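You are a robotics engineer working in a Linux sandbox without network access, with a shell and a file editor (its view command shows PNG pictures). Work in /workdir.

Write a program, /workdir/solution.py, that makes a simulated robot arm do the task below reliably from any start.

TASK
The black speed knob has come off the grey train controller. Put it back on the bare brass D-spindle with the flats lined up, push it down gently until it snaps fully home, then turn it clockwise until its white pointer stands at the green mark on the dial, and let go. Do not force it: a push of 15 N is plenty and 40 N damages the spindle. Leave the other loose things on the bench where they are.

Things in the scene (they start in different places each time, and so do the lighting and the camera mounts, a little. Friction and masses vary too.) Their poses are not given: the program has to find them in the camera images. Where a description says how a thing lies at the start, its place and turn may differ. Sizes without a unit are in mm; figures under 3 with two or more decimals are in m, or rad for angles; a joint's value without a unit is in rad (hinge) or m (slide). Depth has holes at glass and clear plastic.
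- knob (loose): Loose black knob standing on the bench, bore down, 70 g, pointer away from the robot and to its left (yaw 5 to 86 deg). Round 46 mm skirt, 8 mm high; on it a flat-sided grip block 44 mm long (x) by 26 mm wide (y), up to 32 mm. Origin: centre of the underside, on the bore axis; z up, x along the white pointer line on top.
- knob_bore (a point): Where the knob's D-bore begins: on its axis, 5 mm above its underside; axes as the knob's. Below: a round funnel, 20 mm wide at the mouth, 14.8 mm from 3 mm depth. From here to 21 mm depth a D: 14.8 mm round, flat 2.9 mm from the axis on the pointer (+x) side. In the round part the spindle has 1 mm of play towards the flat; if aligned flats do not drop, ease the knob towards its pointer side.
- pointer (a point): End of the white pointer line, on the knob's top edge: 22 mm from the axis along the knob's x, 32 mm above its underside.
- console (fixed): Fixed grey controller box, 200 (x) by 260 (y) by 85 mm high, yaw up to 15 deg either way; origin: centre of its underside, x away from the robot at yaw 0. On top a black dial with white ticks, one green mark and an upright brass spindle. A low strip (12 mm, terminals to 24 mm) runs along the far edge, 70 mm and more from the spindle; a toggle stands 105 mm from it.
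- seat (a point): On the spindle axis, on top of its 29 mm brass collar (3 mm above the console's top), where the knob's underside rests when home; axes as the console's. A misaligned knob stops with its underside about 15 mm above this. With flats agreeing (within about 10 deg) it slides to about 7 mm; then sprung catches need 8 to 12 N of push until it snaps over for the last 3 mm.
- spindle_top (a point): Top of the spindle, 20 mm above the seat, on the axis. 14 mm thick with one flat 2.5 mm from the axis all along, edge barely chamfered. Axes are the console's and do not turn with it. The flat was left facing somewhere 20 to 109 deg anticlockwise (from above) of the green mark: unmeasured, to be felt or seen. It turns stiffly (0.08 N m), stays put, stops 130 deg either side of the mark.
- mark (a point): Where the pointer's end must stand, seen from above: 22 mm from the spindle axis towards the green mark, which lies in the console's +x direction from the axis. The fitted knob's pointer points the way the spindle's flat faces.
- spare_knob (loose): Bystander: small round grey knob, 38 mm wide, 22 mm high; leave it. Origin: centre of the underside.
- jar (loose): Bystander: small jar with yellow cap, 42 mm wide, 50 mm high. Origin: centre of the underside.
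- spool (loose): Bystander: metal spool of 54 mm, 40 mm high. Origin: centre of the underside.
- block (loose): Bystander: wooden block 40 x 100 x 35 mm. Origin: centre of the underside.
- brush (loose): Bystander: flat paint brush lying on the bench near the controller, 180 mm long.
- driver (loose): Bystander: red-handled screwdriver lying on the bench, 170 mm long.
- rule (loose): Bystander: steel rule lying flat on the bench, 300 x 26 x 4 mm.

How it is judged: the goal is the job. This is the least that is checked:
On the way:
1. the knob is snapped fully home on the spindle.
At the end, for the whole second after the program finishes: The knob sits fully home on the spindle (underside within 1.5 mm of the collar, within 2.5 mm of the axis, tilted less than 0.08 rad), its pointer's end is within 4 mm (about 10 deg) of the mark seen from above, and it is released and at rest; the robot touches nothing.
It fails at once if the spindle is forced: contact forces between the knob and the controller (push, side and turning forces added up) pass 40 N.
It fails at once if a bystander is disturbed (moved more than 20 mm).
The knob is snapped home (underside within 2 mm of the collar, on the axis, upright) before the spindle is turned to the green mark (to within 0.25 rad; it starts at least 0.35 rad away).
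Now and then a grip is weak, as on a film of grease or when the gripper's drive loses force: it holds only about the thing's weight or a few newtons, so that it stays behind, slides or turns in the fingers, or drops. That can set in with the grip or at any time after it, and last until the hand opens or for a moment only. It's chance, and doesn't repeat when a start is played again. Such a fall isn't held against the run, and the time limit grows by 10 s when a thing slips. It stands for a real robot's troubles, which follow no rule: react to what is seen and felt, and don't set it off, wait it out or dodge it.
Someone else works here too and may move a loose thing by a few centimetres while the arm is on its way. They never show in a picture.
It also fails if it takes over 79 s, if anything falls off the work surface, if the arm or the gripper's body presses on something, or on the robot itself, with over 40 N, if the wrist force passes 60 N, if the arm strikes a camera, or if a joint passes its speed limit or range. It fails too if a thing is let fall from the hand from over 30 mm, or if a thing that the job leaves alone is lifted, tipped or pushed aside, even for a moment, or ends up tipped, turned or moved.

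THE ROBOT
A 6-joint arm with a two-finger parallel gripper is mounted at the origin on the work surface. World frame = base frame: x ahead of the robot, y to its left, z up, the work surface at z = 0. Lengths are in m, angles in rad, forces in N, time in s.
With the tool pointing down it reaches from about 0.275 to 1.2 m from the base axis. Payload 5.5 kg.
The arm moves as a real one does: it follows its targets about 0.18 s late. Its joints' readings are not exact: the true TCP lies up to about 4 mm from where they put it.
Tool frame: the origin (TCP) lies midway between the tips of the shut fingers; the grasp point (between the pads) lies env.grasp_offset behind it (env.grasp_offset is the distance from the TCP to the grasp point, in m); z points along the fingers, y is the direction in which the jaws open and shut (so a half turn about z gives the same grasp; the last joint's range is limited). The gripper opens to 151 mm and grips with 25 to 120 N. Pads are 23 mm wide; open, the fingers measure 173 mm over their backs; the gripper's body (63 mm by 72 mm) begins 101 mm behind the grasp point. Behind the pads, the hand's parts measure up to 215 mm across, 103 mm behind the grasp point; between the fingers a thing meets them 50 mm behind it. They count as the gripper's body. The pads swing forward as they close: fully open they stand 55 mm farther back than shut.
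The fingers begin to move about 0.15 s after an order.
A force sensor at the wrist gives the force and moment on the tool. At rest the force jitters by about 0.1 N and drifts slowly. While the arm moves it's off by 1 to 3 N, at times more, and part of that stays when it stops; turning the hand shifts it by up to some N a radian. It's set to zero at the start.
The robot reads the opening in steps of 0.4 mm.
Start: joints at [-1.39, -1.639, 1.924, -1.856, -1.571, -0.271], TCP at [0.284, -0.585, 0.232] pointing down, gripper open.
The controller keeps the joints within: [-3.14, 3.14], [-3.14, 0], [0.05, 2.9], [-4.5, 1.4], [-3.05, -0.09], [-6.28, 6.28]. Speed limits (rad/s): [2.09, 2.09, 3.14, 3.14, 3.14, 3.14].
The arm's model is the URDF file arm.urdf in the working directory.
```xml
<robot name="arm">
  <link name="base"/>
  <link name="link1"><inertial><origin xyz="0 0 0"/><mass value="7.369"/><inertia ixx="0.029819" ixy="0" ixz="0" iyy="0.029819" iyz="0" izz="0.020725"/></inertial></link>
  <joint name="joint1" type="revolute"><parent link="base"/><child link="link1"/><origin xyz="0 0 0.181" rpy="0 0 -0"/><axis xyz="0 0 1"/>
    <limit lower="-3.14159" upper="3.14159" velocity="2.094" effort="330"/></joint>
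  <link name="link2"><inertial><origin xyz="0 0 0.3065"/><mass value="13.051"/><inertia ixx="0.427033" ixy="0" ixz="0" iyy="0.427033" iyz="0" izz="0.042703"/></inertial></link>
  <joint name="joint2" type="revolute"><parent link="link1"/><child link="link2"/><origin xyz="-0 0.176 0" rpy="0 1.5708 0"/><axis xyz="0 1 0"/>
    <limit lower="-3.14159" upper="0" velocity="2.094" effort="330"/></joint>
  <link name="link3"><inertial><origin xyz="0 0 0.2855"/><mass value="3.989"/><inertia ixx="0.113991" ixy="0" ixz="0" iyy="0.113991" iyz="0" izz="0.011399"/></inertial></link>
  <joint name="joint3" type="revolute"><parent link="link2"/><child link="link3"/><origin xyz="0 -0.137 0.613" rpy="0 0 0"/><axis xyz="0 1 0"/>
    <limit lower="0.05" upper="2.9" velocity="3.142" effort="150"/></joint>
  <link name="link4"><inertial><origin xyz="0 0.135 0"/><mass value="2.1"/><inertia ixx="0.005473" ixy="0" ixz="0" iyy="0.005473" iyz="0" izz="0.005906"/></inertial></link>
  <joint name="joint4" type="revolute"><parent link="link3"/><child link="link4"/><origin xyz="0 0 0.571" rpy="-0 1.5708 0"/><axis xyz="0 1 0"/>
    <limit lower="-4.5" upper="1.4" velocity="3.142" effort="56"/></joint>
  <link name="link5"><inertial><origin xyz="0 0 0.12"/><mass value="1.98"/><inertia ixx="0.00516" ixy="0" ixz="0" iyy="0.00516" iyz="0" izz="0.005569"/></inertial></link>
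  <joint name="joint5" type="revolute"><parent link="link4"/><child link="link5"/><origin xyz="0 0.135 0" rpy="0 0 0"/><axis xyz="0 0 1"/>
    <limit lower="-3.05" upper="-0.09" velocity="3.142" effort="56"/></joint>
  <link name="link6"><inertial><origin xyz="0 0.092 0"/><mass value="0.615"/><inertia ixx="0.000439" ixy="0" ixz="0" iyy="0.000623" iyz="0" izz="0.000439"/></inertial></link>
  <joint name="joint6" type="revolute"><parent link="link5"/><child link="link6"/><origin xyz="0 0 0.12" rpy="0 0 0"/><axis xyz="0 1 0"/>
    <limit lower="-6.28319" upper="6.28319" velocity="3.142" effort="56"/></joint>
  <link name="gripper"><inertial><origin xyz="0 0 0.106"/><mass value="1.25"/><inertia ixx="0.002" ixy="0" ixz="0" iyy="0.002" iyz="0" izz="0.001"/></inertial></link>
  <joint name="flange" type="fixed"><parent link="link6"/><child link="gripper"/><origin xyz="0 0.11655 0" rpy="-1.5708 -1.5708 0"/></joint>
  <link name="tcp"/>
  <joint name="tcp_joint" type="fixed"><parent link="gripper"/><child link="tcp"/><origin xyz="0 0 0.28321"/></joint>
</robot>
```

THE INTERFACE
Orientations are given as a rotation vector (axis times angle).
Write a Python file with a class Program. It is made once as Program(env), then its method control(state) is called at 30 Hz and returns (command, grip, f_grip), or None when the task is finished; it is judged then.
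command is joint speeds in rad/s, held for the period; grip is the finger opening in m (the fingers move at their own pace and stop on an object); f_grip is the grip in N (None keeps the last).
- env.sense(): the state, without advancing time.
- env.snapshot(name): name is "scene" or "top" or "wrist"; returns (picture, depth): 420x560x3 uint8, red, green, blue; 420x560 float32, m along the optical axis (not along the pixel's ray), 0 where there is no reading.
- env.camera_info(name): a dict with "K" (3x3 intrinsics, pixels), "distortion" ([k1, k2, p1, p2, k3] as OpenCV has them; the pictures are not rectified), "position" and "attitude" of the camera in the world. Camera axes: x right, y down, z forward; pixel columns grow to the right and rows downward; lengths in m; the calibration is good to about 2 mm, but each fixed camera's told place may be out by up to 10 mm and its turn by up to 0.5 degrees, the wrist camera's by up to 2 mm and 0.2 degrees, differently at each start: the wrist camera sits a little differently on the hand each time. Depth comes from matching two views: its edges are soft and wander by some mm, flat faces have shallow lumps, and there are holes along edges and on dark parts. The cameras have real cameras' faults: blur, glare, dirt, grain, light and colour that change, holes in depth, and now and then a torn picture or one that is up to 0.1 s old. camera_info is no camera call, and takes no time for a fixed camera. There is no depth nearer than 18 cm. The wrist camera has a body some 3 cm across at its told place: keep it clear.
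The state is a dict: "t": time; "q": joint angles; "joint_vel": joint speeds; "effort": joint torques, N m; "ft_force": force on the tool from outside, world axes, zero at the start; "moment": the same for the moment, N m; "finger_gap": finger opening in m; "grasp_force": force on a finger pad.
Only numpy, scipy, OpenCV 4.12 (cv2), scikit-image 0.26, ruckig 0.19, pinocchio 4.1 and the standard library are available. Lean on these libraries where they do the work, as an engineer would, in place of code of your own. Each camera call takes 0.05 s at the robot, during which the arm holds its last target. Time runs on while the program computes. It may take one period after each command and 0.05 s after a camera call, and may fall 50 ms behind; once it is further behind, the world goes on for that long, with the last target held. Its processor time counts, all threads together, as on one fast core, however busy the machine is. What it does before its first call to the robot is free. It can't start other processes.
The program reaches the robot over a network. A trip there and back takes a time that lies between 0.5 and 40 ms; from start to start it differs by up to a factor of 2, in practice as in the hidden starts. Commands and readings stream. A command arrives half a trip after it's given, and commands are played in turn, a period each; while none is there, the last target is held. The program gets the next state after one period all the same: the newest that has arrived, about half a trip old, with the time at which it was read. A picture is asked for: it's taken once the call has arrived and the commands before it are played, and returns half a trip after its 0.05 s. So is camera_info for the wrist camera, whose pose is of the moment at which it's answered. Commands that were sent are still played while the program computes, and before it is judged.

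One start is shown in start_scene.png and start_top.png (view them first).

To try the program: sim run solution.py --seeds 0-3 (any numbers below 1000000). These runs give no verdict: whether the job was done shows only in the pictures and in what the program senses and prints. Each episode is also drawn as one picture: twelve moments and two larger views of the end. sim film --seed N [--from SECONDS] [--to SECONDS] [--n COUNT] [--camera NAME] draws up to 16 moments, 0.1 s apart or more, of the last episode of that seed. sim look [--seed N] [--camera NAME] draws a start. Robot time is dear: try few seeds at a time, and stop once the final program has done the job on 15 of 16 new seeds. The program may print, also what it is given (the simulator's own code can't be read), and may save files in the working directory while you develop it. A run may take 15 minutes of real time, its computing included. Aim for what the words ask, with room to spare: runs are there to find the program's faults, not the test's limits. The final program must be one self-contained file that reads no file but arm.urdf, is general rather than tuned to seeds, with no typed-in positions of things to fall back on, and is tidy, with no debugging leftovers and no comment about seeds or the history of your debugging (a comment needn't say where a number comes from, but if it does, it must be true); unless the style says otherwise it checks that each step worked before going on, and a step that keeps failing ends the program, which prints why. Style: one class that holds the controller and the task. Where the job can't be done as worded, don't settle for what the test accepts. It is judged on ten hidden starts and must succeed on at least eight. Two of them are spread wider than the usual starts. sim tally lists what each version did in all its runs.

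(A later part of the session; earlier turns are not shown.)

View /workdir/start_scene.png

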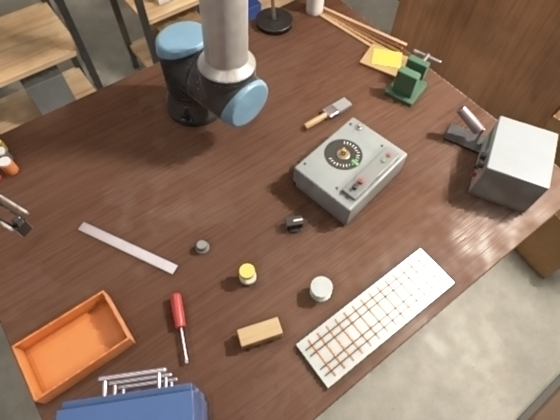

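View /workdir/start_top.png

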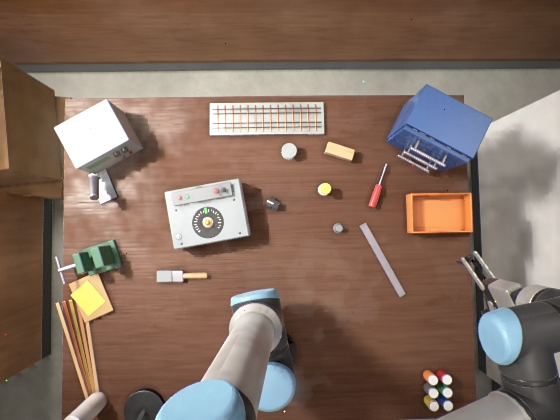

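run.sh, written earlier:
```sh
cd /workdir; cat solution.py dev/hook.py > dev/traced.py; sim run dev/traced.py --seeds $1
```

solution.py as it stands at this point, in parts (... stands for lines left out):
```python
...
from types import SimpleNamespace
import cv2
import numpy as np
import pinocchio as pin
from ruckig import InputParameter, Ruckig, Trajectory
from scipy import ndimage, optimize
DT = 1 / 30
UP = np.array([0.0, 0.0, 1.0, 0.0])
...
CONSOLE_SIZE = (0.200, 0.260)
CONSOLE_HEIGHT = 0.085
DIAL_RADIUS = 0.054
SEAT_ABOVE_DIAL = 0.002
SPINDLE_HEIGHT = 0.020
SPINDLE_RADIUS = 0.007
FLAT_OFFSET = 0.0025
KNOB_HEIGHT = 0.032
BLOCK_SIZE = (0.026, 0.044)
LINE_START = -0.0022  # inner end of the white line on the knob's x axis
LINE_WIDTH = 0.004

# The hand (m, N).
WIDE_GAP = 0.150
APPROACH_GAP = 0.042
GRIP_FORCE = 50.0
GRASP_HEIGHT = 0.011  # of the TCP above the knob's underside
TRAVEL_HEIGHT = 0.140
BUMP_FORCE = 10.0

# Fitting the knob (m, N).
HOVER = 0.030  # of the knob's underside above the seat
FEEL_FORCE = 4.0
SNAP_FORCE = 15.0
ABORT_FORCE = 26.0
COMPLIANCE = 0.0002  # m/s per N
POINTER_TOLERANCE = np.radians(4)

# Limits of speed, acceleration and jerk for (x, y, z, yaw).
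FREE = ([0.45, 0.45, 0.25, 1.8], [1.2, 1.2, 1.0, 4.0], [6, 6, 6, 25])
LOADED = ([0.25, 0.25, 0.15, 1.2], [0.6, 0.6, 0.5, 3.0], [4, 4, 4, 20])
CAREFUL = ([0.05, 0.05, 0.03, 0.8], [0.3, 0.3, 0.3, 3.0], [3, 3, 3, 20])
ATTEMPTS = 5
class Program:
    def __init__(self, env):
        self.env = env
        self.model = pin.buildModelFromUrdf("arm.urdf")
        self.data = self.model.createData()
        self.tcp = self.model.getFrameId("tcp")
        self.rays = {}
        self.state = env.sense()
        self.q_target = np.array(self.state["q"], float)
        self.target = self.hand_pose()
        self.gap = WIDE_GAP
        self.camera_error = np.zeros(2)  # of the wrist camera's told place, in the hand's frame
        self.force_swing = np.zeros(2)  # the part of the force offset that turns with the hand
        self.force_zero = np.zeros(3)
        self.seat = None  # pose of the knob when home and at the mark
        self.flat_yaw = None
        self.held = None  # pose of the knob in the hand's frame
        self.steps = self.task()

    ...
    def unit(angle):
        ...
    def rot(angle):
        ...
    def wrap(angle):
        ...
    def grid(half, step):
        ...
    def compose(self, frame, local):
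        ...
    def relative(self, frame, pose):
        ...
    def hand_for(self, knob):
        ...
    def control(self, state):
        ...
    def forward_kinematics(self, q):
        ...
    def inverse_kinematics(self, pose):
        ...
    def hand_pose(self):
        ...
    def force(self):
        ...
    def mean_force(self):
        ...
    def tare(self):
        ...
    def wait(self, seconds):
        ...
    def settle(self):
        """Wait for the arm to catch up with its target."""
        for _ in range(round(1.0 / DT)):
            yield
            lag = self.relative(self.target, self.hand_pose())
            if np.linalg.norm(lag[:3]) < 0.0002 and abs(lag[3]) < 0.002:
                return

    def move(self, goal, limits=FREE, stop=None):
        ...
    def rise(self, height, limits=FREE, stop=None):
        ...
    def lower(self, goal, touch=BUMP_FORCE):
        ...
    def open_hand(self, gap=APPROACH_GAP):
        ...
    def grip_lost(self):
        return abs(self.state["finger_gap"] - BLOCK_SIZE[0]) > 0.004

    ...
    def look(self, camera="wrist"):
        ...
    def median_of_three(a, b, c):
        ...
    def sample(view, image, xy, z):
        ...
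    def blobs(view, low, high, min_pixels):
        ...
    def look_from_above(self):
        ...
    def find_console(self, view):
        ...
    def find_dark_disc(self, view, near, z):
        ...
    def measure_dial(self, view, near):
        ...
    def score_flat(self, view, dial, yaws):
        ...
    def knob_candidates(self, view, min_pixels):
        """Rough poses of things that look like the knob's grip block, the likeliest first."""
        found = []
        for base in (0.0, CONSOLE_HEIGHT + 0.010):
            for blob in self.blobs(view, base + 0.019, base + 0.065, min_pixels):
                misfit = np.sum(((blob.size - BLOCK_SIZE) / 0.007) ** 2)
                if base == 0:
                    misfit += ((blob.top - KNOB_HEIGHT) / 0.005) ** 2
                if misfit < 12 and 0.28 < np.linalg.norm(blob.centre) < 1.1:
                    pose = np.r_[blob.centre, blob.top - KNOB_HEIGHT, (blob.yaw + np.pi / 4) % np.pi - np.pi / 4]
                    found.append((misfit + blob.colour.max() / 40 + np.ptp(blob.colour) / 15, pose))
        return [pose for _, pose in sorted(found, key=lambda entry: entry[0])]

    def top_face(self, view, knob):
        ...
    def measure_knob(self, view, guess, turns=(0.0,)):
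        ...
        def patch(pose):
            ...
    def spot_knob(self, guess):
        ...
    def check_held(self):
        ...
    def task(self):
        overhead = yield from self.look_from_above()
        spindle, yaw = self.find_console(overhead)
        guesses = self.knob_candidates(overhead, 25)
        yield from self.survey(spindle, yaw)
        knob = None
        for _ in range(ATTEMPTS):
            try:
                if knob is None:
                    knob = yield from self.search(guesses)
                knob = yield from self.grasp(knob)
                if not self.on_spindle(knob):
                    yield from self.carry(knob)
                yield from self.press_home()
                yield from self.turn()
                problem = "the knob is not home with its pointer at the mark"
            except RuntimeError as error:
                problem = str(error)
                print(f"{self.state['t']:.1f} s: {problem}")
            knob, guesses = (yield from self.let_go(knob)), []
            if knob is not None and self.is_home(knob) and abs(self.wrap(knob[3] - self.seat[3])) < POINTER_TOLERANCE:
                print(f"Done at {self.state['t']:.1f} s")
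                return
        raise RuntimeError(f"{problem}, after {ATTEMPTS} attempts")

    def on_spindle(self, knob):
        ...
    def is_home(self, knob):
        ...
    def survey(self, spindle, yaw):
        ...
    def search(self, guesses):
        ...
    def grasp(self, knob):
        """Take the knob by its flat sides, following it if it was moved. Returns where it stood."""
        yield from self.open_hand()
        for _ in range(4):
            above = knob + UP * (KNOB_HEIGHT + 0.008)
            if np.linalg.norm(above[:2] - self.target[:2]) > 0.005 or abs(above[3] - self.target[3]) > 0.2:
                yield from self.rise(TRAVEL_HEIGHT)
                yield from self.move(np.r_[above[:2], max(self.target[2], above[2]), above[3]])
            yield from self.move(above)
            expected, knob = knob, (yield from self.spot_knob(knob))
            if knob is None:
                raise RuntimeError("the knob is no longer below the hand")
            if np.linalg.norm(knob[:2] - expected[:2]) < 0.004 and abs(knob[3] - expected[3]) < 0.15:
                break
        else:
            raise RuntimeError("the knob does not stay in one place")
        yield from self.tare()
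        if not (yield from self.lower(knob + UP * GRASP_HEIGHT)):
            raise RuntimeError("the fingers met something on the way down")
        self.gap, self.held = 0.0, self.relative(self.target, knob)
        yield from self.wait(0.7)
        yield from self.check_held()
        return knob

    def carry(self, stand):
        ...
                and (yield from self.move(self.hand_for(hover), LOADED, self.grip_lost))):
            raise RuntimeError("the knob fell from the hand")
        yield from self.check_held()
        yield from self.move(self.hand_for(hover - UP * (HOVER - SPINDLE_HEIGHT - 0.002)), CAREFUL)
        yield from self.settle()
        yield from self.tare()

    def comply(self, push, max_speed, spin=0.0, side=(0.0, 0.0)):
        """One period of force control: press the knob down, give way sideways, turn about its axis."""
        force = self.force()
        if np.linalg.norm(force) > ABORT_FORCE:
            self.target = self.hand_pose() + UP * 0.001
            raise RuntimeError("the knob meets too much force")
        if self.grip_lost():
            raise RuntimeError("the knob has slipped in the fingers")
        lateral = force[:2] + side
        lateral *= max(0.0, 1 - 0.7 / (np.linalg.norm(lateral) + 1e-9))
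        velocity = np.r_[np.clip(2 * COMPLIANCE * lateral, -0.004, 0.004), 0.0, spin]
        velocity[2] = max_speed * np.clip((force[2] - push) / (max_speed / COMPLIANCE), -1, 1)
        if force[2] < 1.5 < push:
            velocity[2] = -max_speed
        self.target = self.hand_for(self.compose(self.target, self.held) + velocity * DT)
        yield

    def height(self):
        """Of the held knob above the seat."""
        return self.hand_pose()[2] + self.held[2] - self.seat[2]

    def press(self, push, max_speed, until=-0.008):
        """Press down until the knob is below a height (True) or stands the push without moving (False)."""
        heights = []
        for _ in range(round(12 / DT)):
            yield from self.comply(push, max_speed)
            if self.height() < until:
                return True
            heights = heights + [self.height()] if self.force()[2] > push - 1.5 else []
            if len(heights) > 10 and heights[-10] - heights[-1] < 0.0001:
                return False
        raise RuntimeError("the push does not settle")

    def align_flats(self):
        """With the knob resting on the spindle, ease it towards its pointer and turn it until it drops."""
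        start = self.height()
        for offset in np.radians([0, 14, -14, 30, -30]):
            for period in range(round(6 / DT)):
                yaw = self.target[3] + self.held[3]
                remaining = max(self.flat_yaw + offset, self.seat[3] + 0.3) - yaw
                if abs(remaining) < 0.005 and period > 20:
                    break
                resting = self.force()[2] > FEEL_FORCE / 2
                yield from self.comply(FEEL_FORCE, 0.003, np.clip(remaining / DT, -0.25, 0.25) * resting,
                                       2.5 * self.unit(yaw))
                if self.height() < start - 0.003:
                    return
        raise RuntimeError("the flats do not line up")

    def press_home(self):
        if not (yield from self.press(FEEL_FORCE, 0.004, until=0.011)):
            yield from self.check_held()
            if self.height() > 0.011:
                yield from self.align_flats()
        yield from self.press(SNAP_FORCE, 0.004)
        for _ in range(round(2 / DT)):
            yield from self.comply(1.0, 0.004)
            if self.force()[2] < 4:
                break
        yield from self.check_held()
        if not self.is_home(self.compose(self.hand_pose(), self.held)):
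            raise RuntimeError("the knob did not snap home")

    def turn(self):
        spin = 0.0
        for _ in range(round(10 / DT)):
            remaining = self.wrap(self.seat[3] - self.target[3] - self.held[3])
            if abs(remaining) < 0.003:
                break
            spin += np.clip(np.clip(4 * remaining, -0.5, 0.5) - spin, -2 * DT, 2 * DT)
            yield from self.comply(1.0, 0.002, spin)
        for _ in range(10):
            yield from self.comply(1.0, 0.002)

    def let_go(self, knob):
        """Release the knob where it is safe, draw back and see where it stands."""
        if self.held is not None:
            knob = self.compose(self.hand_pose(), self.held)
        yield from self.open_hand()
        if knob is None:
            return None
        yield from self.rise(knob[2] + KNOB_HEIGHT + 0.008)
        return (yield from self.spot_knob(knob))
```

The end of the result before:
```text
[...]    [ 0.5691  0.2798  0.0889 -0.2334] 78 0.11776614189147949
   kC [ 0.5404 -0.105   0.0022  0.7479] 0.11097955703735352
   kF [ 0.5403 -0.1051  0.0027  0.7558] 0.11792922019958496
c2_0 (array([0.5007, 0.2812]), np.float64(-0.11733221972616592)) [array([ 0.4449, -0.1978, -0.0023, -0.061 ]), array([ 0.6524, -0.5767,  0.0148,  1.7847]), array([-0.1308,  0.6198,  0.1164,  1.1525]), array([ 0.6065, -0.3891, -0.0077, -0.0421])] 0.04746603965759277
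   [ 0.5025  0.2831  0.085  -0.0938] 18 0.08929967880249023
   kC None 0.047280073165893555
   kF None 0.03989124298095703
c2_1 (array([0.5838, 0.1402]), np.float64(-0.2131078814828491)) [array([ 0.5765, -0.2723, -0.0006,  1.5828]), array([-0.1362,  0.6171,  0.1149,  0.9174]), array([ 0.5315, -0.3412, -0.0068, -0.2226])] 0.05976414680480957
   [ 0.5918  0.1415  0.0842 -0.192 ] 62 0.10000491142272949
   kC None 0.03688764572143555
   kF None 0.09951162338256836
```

```bash
cd /workdir; python - <<'E'
s=open('solution.py').read()
s=s.replace("""        self.gap = WIDE_GAP
""","""        self.parking = self.target.copy()  # out of the overhead camera's way
        self.gap = WIDE_GAP
""",1)
s=s.replace("""                if misfit < 12 and 0.28 < np.linalg.norm(blob.centre) < 1.1:
""","""                elif np.linalg.norm(blob.centre - self.seat[:2]) > 0.16:
                    continue
                if misfit < 12 and blob.centre[0] > 0 and 0.28 < np.linalg.norm(blob.centre) < 1.1:
""")
s=s.replace("""        spindle, yaw = self.find_console(overhead)
        guesses = self.knob_candidates(overhead, 25)
        yield from self.survey(spindle, yaw)
""","""        yield from self.survey(*self.find_console(overhead))
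        guesses = self.knob_candidates(overhead, 25)
""")
a=s.index("    def let_go")
s=s[:a]+'''    def set_down(self, stand):
        """Bring the held knob back to where it stood and lower it until it touches."""
        above = self.hand_for(stand + UP * 0.012)
        if np.linalg.norm(above[:2] - self.target[:2]) > 0.02:
            yield from self.rise(TRAVEL_HEIGHT, CAREFUL)
            yield from self.move(np.r_[above[:2], self.target[2], above[3]], LOADED)
            yield from self.move(above, LOADED)
        yield from self.settle()
        yield from self.tare()
        yield from self.lower(np.r_[self.target[:2], stand[2] + GRASP_HEIGHT, self.target[3]], touch=2.5)

    def let_go(self, stand):
        """Release the knob on the spindle or where it stood, draw back and see where it is."""
        knob = stand
        if self.held is not None:
            in_hand = self.compose(self.hand_pose(), self.held)
            if self.on_spindle(in_hand) or self.state["finger_gap"] < 0.015:
                knob = in_hand
            else:
                yield from self.set_down(stand)
        yield from self.open_hand()
        if knob is None:
            return None
        yield from self.rise(knob[2] + KNOB_HEIGHT + 0.008)
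        return (yield from self.spot_knob(knob))
'''
open('solution.py','w').write(s)
E
cat > dev/pl.py <<'E'
import numpy as np,cv2,sys
def plot(r,t0=None,t1=None,W=800):
    L=np.fromfile('/workdir/dev/runs/%03d/log.bin'%r).reshape(-1,18)
    if t0 is None: t0=L[np.nanargmax(L[:,17]),0]; t1=99
    L=L[(L[:,0]>=t0)&(L[:,0]<=t1)]; t=L[:,0]; out=[]
    c,s=np.cos(L[:,8]),np.sin(L[:,8])
    for name,Y,lo,hi in (('h mm / gap',[L[:,17]*1e3,L[:,15]*1e3],-5,35),('F tool x(r) y(g) z(b)',[c*L[:,9]+s*L[:,10],-s*L[:,9]+c*L[:,10],L[:,11]],-10,25),('dx dy mm, yaw/20deg, Mz*20',[(L[:,5]-np.median(L[:,5]))*1e3,(L[:,6]-np.median(L[:,6]))*1e3,np.degrees(L[:,8])/20,L[:,14]*20],-5,5)):
        im=np.full((210,W,3),255,'u1'); X=(t-t[0])/(t[-1]-t[0])*(W-30)+28
        for g in np.arange(lo,hi,5 if hi>5 else 1):
            y=int(205-(g-lo)/(hi-lo)*200); cv2.line(im,(28,y),(W,y),(215,)*3); cv2.putText(im,str(g),(0,y),0,.35,(0,0,0))
        for g in range(int(t[0])+1,int(t[-1])+1):
            x=int(np.interp(g,t,X)); cv2.line(im,(x,0),(x,210),(230,)*3); cv2.putText(im,str(g),(x,208),0,.35,(0,0,0))
        for y,col in zip(Y,((0,0,255),(0,160,0),(255,0,0),(0,0,0))):
            m=np.isfinite(y); cv2.polylines(im,[np.c_[X,205-(np.nan_to_num(y)-lo)/(hi-lo)*200][m].astype('i4')],False,col,1,cv2.LINE_AA)
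        cv2.putText(im,f'{r} '+name,(40,12),0,.45,(0,0,0)); out.append(im)
    return np.vstack(out)
ims=[plot(*[int(x) for x in a.split(':')]) for a in sys.argv[1:]]
if len(ims)>1 and len(ims)%2: ims.append(ims[0]*0)
cv2.imwrite('/workdir/dev/a.png',ims[0] if len(ims)==1 else np.vstack([np.hstack(ims[i:i+2]) for i in range(0,len(ims),2)]))
E
time bash dev/run.sh 0; python dev/pl.py 0
```

View /workdir/dev/a.png

```text
seed 0: ran (36.84 s)
  peaks (forces smoothed over 0.04 s; joint_speed as a share of its limit): {'wrist_N': 14.18, 'joint_speed': 0.5}
  printed:
    dev/runs/000
    7.6 seat (570.0 279.6 90.4 | -13.4) flat 79 cam [-1.2  0. ] swing [-2.1  1.4]
    9.8 v4 free (541.3 -106.1 2.7 | 43.0)  slope 0.005 score 0.94 gap 42.0
    11.2 v5 free (542.0 -105.6 2.1 | 44.1)  slope 0.014 score 0.83 gap 42.0
    14.7 v6 held (0.4 -0.3 -11.6 | 0.5)  slope 0.003 score 0.87 gap 23.4
    15.6 v7 held (0.4 -0.3 -11.6 | 0.6)  slope -0.000 score 0.87 gap 23.4
    19.4 v8 held (0.2 -0.3 -11.7 | 0.4) seat (-0.0 -0.4 29.8 | 91.8) slope -0.003 score 0.97 gap 23.4
    29.8 v9 held (0.1 -0.3 -11.7 | 0.3) seat (-0.3 -0.4 -0.2 | 91.9) slope 0.006 score 0.97 gap 23.4
    35.4 v10 free (569.4 279.7 90.4 | -11.6) seat (-0.6 -0.1 0.0 | 1.8) slope 0.016 score 0.97 gap 42.0
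    Done at 35.4 s
seed 0 drawn, picture: /workdir/pics/film_10_0.png
1 run

real	2m41.277s
user	0m0.085s
sys	0m0.027s
```

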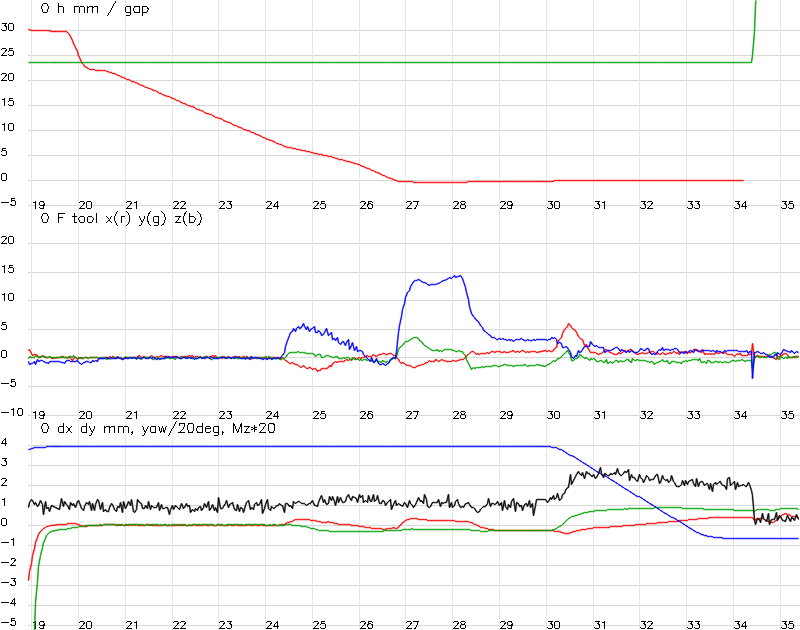

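View /workdir/pics/film_10_0.png

```bash
cd /workdir; cat > dev/views.py <<'E'
import pickle,sys,glob,cv2,numpy as np
r=int(sys.argv[1]); fs=sorted(glob.glob('/workdir/dev/runs/%03d/v*.pkl'%r))
if len(sys.argv)>2: fs=[fs[int(k)] for k in sys.argv[2].split(',')]
ims=[]
for f in fs:
    d,h,held,t=pickle.load(open(f,'rb')); im=d['rgb'][...,::-1].copy(); cv2.putText(im,f[-7:-4]+' t=%.1f'%t,(5,20),0,.6,(0,255,255),2); ims.append(im)
while len(ims)%3: ims.append(ims[0]*0)
cv2.imwrite('/workdir/dev/b.png',np.vstack([np.hstack(ims[i:i+3]) for i in range(0,len(ims),3)]))
E
python dev/views.py 0 4,5,6,8,9,10; python -c "
import numpy as np
np.set_printoptions(precision=4,suppress=True,linewidth=200)
L=np.fromfile('dev/runs/000/log.bin').reshape(-1,18); print(L[(L[:,0]>11)&(L[:,0]<16)][::3][:,[0,3,7,9,10,11,15,16]])"
```

View /workdir/dev/b.png

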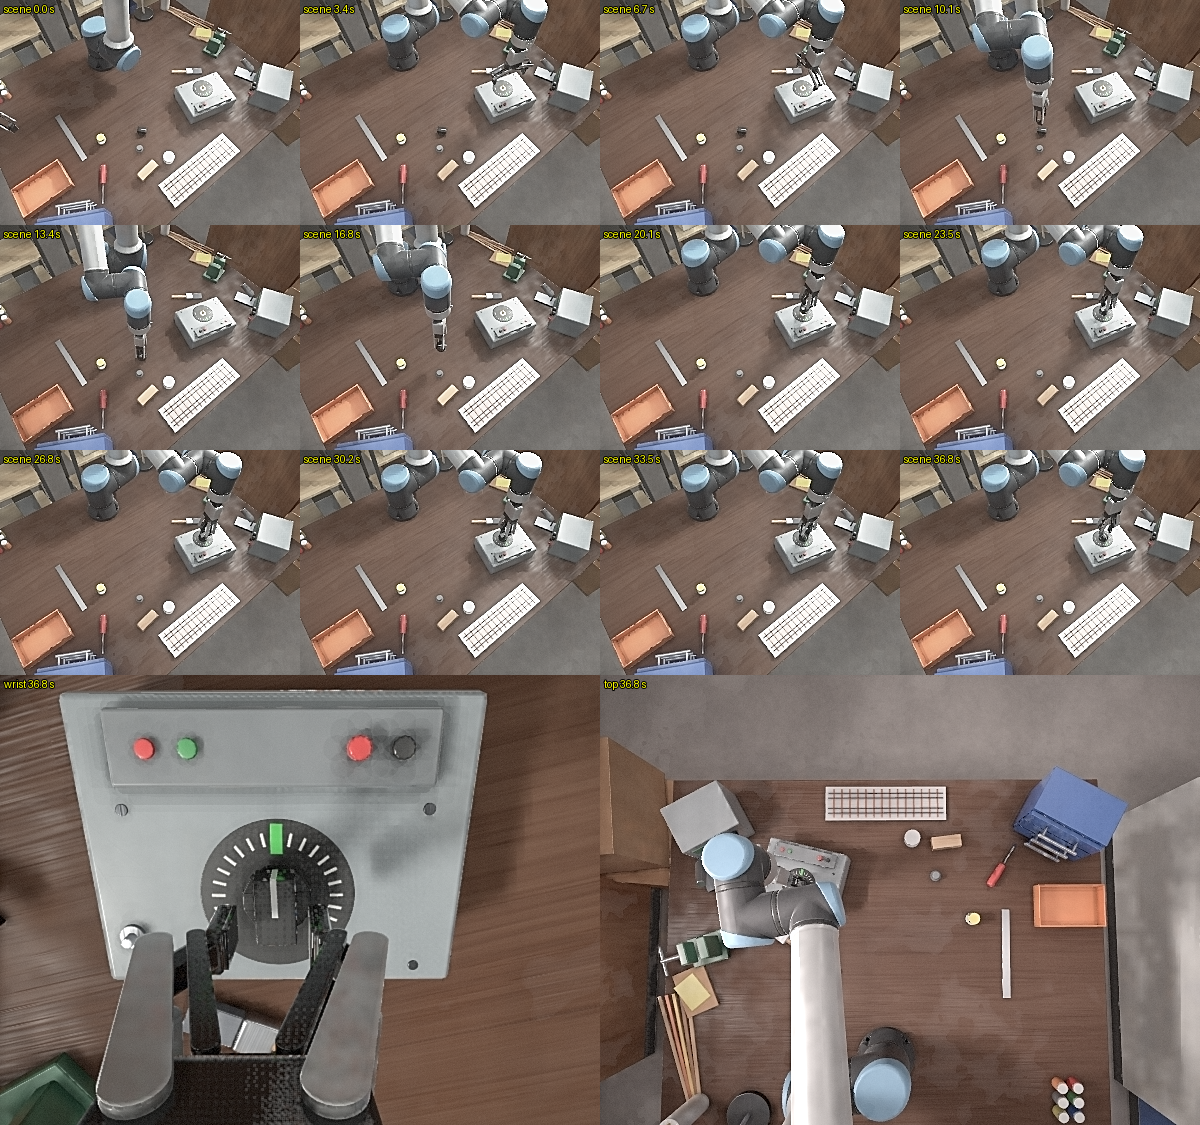

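```text
[[11.025   0.0427  0.044  -0.5702 -2.4496 -0.0638  0.042   0.    ]
 [11.125   0.0427  0.0431 -0.6485 -2.5036 -0.1398  0.042   0.    ]
 [11.225   0.0427  0.0429 -0.5202 -2.3836  0.013   0.042   0.    ]
 [11.475   0.0427  0.0427 -0.636  -2.3951 -0.1649  0.042   0.    ]
 [11.575   0.0426  0.0427 -0.1102  0.0061  0.1383  0.042   0.    ]
 [11.675   0.0407  0.0427 -0.1511 -0.2203  0.2071  0.042   0.    ]
 [11.775   0.0377  0.042   0.0927 -0.0443  0.5431  0.042   0.    ]
 [11.875   0.0347  0.0402 -0.1847 -0.2195  0.1374  0.042   0.    ]
 [11.975   0.0317  0.0376  0.2971 -0.2738  0.0262  0.042   0.    ]
 [12.075   0.0287  0.0347  0.1822  0.2919  0.0628  0.042   0.    ]
 [12.175   0.0257  0.0318  0.1508 -0.0228  0.0422  0.042   0.    ]
 [12.275   0.0227  0.0288 -0.0638  0.3159  0.0584  0.042   0.    ]
 [12.375   0.0197  0.0258 -0.1068  0.3269 -0.1322  0.042   0.    ]
 [12.475   0.0167  0.0228 -0.2769  0.3622  0.5201  0.042   0.    ]
 [12.575   0.0139  0.0198  0.1536  0.4359  0.3175  0.042   0.    ]
 [12.675   0.0131  0.0169 -0.0183 -0.0016 -0.0699  0.042   0.    ]
 [12.775   0.0131  0.0147 -0.0538  0.2677 -0.1492  0.042   0.    ]
 [12.875   0.0131  0.0136 -0.0066  0.2845  0.1821  0.042   0.    ]
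 [12.975   0.0131  0.0133  0.1724  0.1421  0.2234  0.042   0.    ]
 [13.075   0.0131  0.0131  0.255   0.061   0.0148  0.042   0.    ]
 [13.175   0.0131  0.0131  0.1476  0.0949  0.123   0.0357  0.    ]
 [13.275   0.0131  0.0136 -0.2671  0.9508  7.4422  0.0234 50.9867]
 [13.375   0.0131  0.0136 -0.8996  0.594   8.3533  0.0234 50.9831]
 [13.475   0.0131  0.0136 -1.0861  0.4458  8.3217  0.0234 50.9839]
 [13.575   0.0131  0.0136 -0.9766  0.4693  8.2852  0.0234 50.9845]
 [13.675   0.0131  0.0136 -1.0848  0.6882  8.3872  0.0234 50.9842]
 [13.775   0.0131  0.0136 -1.1432  0.6148  8.4388  0.0234 50.9848]
 [13.875   0.0131  0.0136 -1.0999  0.6266  8.5254  0.0234 50.9849]
 [13.975   0.0131  0.0136 -1.2063  0.5843  8.5233  0.0234 50.9848]
 [14.075   0.0131  0.0136 -0.9783  0.572   8.3559  0.0234 50.9851]
 [14.175   0.0131  0.0136 -1.1266  0.6933  8.3715  0.0234 50.985 ]
 [14.275   0.0131  0.0136 -0.9981  0.5738  8.4629  0.0234 50.9851]
 [14.375   0.0131  0.0136 -1.0709  0.6314  8.5368  0.0234 50.9848]
 [14.475   0.0131  0.0136 -1.0217  0.5596  8.4826  0.0234 50.985 ]
 [14.575   0.0131  0.0136 -1.0202  0.5948  8.5624  0.0234 50.985 ]
 [14.675   0.0131  0.0136 -1.0431  0.5762  8.3478  0.0234 50.9853]
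 [14.9333  0.0146  0.0136 -0.5831  0.3809  7.2557  0.0234 50.9451]
 [15.0333  0.0189  0.0137 -0.0998 -0.0514 -1.2574  0.0234 50.1575]
 [15.1333  0.0224  0.0156 -0.4607  0.2513 -1.0228  0.0234 50.1652]
 [15.2333  0.0231  0.0189  0.2347 -0.0599 -0.7679  0.0234 50.1682]
 [15.3333  0.0231  0.0213 -0.0289  0.1799 -0.7033  0.0234 50.1693]
 [15.4333  0.0231  0.0224  0.0238  0.0887 -0.7362  0.0234 50.1693]
 [15.5333  0.0231  0.0228 -0.0693  0.0253 -0.8758  0.0234 50.1691]
 [15.7833  0.0233  0.023   0.2347  0.0465 -0.8667  0.0234 50.1695]
 [15.8833  0.0261  0.0231  0.2413 -0.0061 -1.0702  0.0234 50.1698]
 [15.9833  0.0338  0.024   0.1847  0.2044 -1.4143  0.0234 50.1695]]
```

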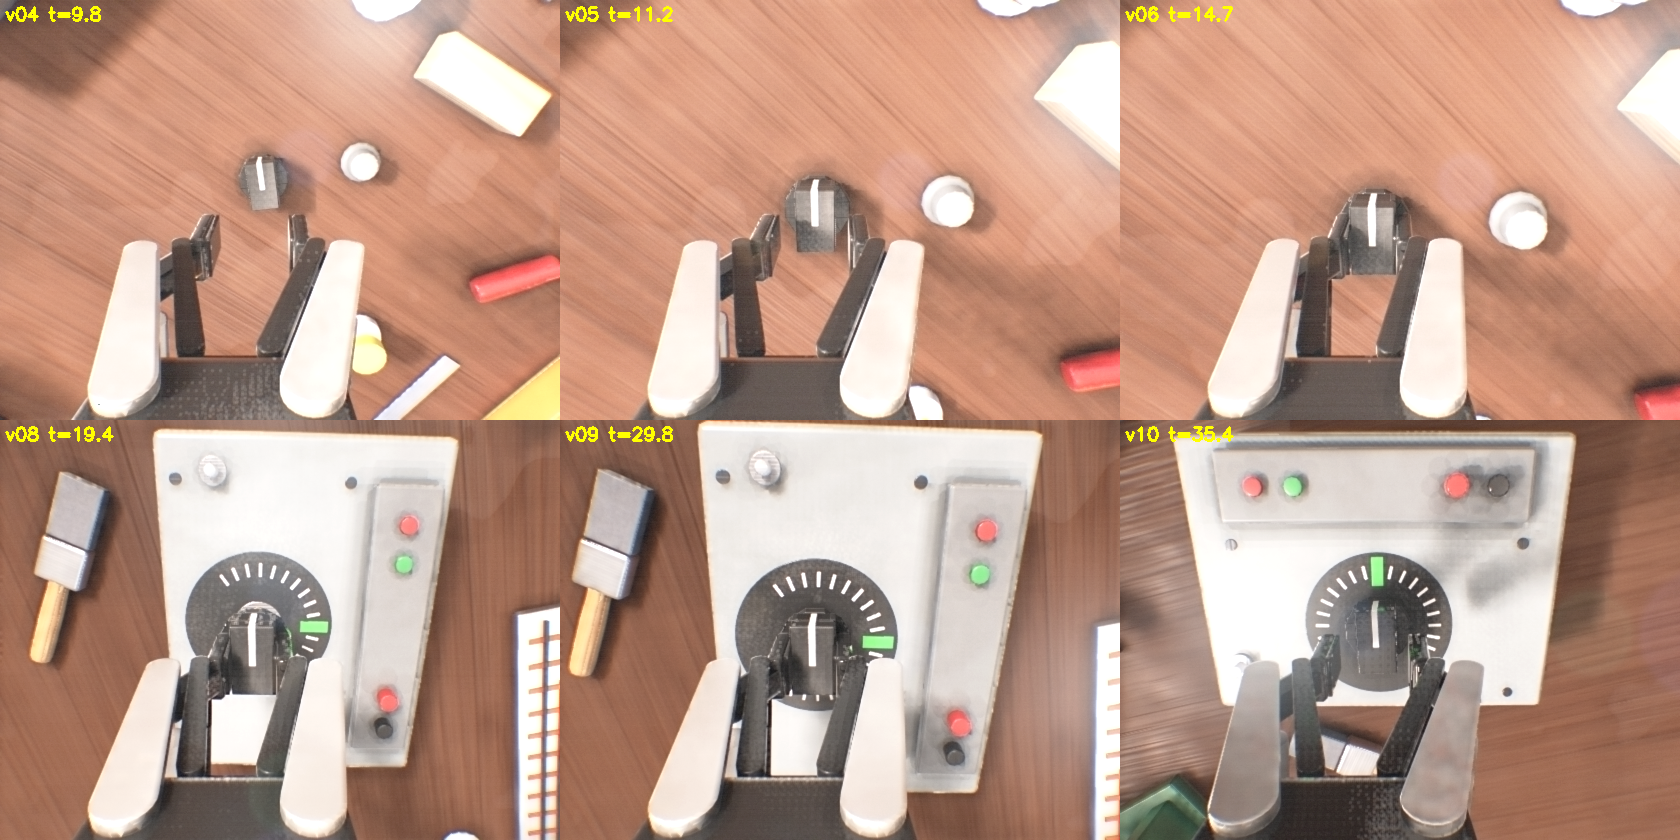

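```bash
cd /workdir; python - <<'E'
s=open('solution.py').read()
def rep(a,b):
    global s
    assert a in s,a
    s=s.replace(a,b)
rep('''        """Wait for the arm to catch up with its target."""
        for _ in range(round(1.0 / DT)):
            yield
            lag = self.relative(self.target, self.hand_pose())
            if np.linalg.norm(lag[:3]) < 0.0002 and abs(lag[3]) < 0.002:
                return
''','''        """Wait for the arm to come to rest at its target."""
        scale = np.array([1.0, 1.0, 1.0, 0.1])
        poses = []
        for _ in range(round(1.0 / DT)):
            yield
            poses.append(self.hand_pose())
            if len(poses) > 3:
                lag = np.linalg.norm(self.relative(self.target, poses[-1]) * scale)
                if lag < 0.0015 and np.linalg.norm(self.relative(poses[-4], poses[-1]) * scale) < 0.0002:
                    return
''')
rep('''abs(self.state["finger_gap"] - BLOCK_SIZE[0]) > 0.004''','''not GRIP_RANGE[0] < self.state["finger_gap"] < GRIP_RANGE[1]''')
rep('''GRIP_FORCE = 50.0
''','''GRIP_RANGE = (0.019, 0.030)  # openings at which the pads lie on the knob's flat sides
GRIP_FORCE = 50.0
''')
rep('''self.state["finger_gap"] < 0.015''','''self.state["finger_gap"] < GRIP_RANGE[0]''')
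rep("yield from self.wait(0.7)","yield from self.wait(0.5)")
a=s.index("    def press_home"); b=s.index("    def set_down")
s=s[:a]+'''    def press_home(self):
        """Slide the knob down the spindle, push it over the catches, ease off and see that it is home."""
        for _ in range(2):
            if not (yield from self.press(FEEL_FORCE, until=ENTERED)):
                yield from self.check_held()
                if self.height() > ENTERED:
                    yield from self.align_flats()
            yield from self.press(SNAP_FORCE)
            for _ in range(round(2 / DT)):
                yield from self.comply(0.0)
                if self.force()[2] < 3:
                    break
            yield from self.check_held()
            if self.is_home(self.compose(self.hand_pose(), self.held)):
                return
        raise RuntimeError("the knob did not snap home")

    def turn(self):
        """Turn the pointer to the mark, slowly at first while the play in the flats is taken up."""
        for period in range(round(10 / DT)):
            remaining = self.wrap(self.seat[3] - self.target[3] - self.held[3])
            if abs(remaining) < 0.003:
                break
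            limit = np.interp(period * DT, [0.0, 1.0, 2.0], [0.1, 0.15, 0.5])
            yield from self.comply(REST_FORCE, np.clip(4 * remaining, -limit, limit))
        for _ in range(round(0.4 / DT)):
            yield from self.comply(REST_FORCE)

'''+s[b:]
rep("def comply(self, push, max_speed, spin","def comply(self, push, spin")
rep('''        velocity[2] = max_speed * np.clip((force[2] - push) / (max_speed / COMPLIANCE), -1, 1)
        if force[2] < 1.5 < push:
            velocity[2] = -max_speed
''','''        in_the_clear = force[2] < CONTACT_FORCE < push
        velocity[2] = -FEED if in_the_clear else np.clip(COMPLIANCE * (force[2] - push), -FEED, FEED)
''')
rep("-0.004, 0.004), 0.0, spin]","-FEED, FEED), 0.0, spin]")
rep("def press(self, push, max_speed, until","def press(self, push, until")
rep("self.comply(push, max_speed)","self.comply(push)")
rep("self.comply(FEEL_FORCE, 0.003, ","self.comply(FEEL_FORCE, ")
rep('''FEEL_FORCE = 4.0
SNAP_FORCE = 15.0
''','''ENTERED = 0.011  # the knob gets below this only with the flats in line
FEED = 0.0035  # m/s
REST_FORCE = 1.0
CONTACT_FORCE = 1.5
FEEL_FORCE = 4.0
SNAP_FORCE = 14.5
''')
open('solution.py','w').write(s)
E
time bash dev/run.sh 1-4; ls dev/runs; python dev/pl.py 1 2 3 4
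```

View /workdir/dev/a.png

```text
seed 1: ran (48.27 s)
  peaks (forces smoothed over 0.04 s; joint_speed as a share of its limit): {'wrist_N': 14.99, 'joint_speed': 0.59}
  printed:
    dev/runs/001
    7.8 seat (452.9 246.7 89.3 | 13.0) flat 63 cam [-1.2  1.8] swing [1.7 0.4]
    10.0 v4 free (535.9 -78.3 1.4 | 73.8)  slope 0.012 score 1.00 gap 42.0
    12.2 v5 free (535.8 -77.7 1.1 | 73.8)  slope 0.003 score 0.99 gap 42.0
    14.6 v6 held (4.0 -0.2 -11.5 | -0.2)  slope 0.005 score 0.97 gap 23.4
    15.5 v7 held (4.0 -0.2 -11.4 | -0.3)  slope 0.004 score 0.97 gap 23.4
    19.1 v8 held (4.3 -0.1 -11.5 | -0.4) seat (0.2 0.2 29.9 | 49.9) slope -0.001 score 0.95 gap 23.4
    22.1 v9 held (4.5 -0.2 -11.4 | -0.3) seat (0.3 0.3 17.6 | 50.1) slope -0.003 score 0.96 gap 23.4
    22.1 ALIGN h=17.6
    26.6 aligned yaw 51.1
    33.7 v10 held (0.7 -0.2 -11.5 | -0.2) seat (0.4 0.7 -0.1 | 38.1) slope 0.006 score 0.98 gap 23.4
    38.5 v11 free (452.9 246.7 89.3 | 17.0) seat (0.1 -0.0 -0.0 | 4.0) slope 0.018 score 1.00 gap 42.0
    39.5 v12 free (453.0 246.7 89.2 | 17.0) seat (0.1 -0.0 -0.1 | 4.0) slope 0.014 score 1.00 gap 42.0
    41.9 v13 held (-0.1 -0.2 -11.6 | 0.2) seat (0.2 -0.2 -0.3 | 4.2) slope 0.008 score 1.00 gap 23.8
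    44.1 v14 held (-0.0 -0.2 -11.6 | 0.2) seat (-0.3 -0.1 -0.2 | 4.1) slope 0.011 score 1.00 gap 23.4
    46.8 v15 free (452.9 246.8 89.3 | 16.2) seat (0.0 0.1 -0.0 | 3.2) slope 0.019 score 1.00 gap 42.0
    Done at 46.8 s
seed 2: ran (78.87 s)
  peaks (forces smoothed over 0.04 s; joint_speed as a share of its limit): {'wrist_N': 14.45, 'joint_speed': 0.57}; upsets: ['knob was moved 19 mm at 9.5 s']
  printed:
    dev/runs/002
    7.9 seat (565.6 274.8 88.6 | -11.4) flat 63 cam [-1.9 -0.2] swing [0.6 0.3]
    10.4 v4 free (663.7 -218.6 0.6 | 28.3)  slope 0.004 score 1.00 gap 42.0
    12.3 v5 free (664.0 -217.9 0.4 | 28.4)  slope 0.009 score 0.99 gap 42.0
    14.7 v6 held (4.1 0.2 -11.5 | 0.1)  slope 0.006 score 0.95 gap 23.4
    15.7 v7 held (0.9 0.1 -11.4 | 0.3)  slope 0.005 score 0.94 gap 23.4
    15.7 s: the knob slid in the fingers when lifted
    18.1 v8 free (664.2 -217.8 0.5 | 28.4)  slope 0.007 score 0.99 gap 42.0
    18.6 v9 free (664.3 -217.8 0.5 | 28.4)  slope 0.006 score 0.98 gap 42.0
    21.1 v10 held (0.7 0.1 -11.1 | 0.5)  slope 0.007 score 0.95 gap 25.7
    22.0 v11 held (0.5 0.1 -11.0 | 0.5)  slope 0.008 score 0.95 gap 25.7
    26.3 v12 held (-0.6 0.2 -11.1 | 0.1) seat (-0.4 -1.1 29.9 | 73.6) slope 0.008 score 0.99 gap 25.7
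    37.8 v13 held (-1.1 0.1 -8.2 | -0.0) seat (-0.7 -0.3 -0.1 | 73.9) slope 0.010 score 0.99 gap 25.7
    43.9 v14 free (565.3 275.1 88.6 | -7.3) seat (-0.3 0.2 0.0 | 4.1) slope 0.013 score 0.89 gap 42.0
    44.9 v15 free (566.0 275.0 88.5 | -6.9) seat (0.4 0.2 -0.0 | 4.4) slope 0.015 score 0.88 gap 42.0
    47.3 v16 held (4.7 0.1 -11.5 | -0.3) seat (5.2 0.8 -0.2 | 4.1) slope 0.003 score 0.85 gap 23.8
    49.7 v17 held (6.5 0.2 -11.6 | -0.7) seat (6.6 0.8 -0.1 | 3.7) slope 0.002 score 0.85 gap 23.8
    51.8 v18 held (6.6 0.2 -11.6 | -0.6) seat (6.7 0.7 -0.1 | 3.8) slope -0.000 score 0.85 gap 23.8
    51.8 s: the knob did not snap home
    53.7 v19 free (590.2 272.6 88.4 | 173.1)  slope 0.028 score 0.90 gap 42.0
    57.4 v20 free (565.4 275.0 88.4 | -5.5) seat (-0.2 0.2 -0.2 | 5.8) slope 0.014 score 0.97 gap 42.0
    61.1 v21 free (588.6 273.0 88.2 | 174.1)  slope 0.038 score 0.91 gap 42.0
    64.8 v22 free (565.4 275.1 88.4 | -5.6) seat (-0.2 0.2 -0.2 | 5.7) slope 0.015 score 0.95 gap 42.0
    68.5 v23 free (565.7 275.1 88.5 | -5.0) seat (0.1 0.3 -0.1 | 6.4) slope 0.015 score 0.90 gap 42.0
    71.0 v24 held (-0.3 0.1 -11.0 | 0.7) seat (-0.2 0.3 -0.1 | 7.1) slope 0.014 score 0.88 gap 26.0
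    74.3 v25 held (-0.8 0.1 -8.2 | 0.6) seat (-0.5 0.2 -0.1 | 7.0) slope 0.015 score 0.91 gap 26.0
    77.4 v26 free (565.2 275.1 88.6 | -7.4) seat (-0.4 0.2 0.0 | 4.0) slope 0.015 score 0.90 gap 42.0
    Done at 77.4 s
seed 3: stopped at 0.00 s: the program stopped with an error, or used up its computing time (0.0 s)
  peaks (forces smoothed over 0.04 s; joint_speed as a share of its limit): {'wrist_N': 0.0, 'joint_speed': 0.0}
  printed:
    Traceback (most recent call last):
      File "/workdir/dev/traced.py", line 671, in __init__
        s.dir='dev/runs/%03d'%len(os.listdir('dev/runs')); os.makedirs(s.dir); print(s.dir)
                                                           ~~~~~~~~~~~^^^^^^^
    FileExistsError: [Errno 17] File exists: 'dev/runs/001'
seed 4: ran (36.98 s, 0.11 s of it while the program computed)
  peaks (forces smoothed over 0.04 s; joint_speed as a share of its limit): {'wrist_N': 13.41, 'joint_speed': 0.48}
  printed:
    dev/runs/003
    7.7 seat (592.4 141.0 86.2 | -11.5) flat 62 cam [-0.7  0.5] swing [ 0.2 -1.2]
    10.1 v4 free (587.4 -273.0 -2.0 | 88.8)  slope -0.009 score 1.00 gap 42.0
    11.9 v5 free (587.4 -272.3 -1.8 | 88.5)  slope -0.004 score 1.00 gap 42.0
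    14.3 v6 held (0.2 -0.0 -11.4 | 0.2)  slope 0.010 score 1.00 gap 23.8
    15.2 v7 held (0.2 -0.0 -11.4 | 0.2)  slope 0.005 score 1.00 gap 23.8
    19.2 v8 held (0.4 -0.0 -11.4 | 0.6) seat (0.0 0.1 29.9 | 73.4) slope 0.001 score 0.99 gap 23.8
    29.5 v9 held (0.3 -0.0 -11.4 | 0.6) seat (-0.5 -0.0 0.2 | 73.0) slope 0.002 score 0.99 gap 23.8
    35.5 v10 free (592.5 140.9 86.4 | -8.3) seat (0.2 0.0 0.2 | 3.2) slope 0.012 score 0.95 gap 42.0
    Done at 35.5 s
seed 1 drawn, picture: /workdir/pics/film_14_1.png
seed 2 drawn, picture: /workdir/pics/film_14_2.png
seed 4 drawn, picture: /workdir/pics/film_14_4.png
4 run
000
001
002
003

real	9m45.703s
user	0m0.126s
sys	0m0.067s
Traceback (most recent call last):
  File "/workdir/dev/pl.py", line 17, in <module>
    ims=[plot(*[int(x) for x in a.split(':')]) for a in sys.argv[1:]]
         ~~~~^^^^^^^^^^^^^^^^^^^^^^^^^^^^^^^^^
  File "/workdir/dev/pl.py", line 3, in plot
    L=np.fromfile('/workdir/dev/runs/%03d/log.bin'%r).reshape(-1,18)
      ~~~~~~~~~~~^^^^^^^^^^^^^^^^^^^^^^^^^^^^^^^^^^^^
FileNotFoundError: [Errno 2] No such file or directory: '/workdir/dev/runs/004/log.bin'
```

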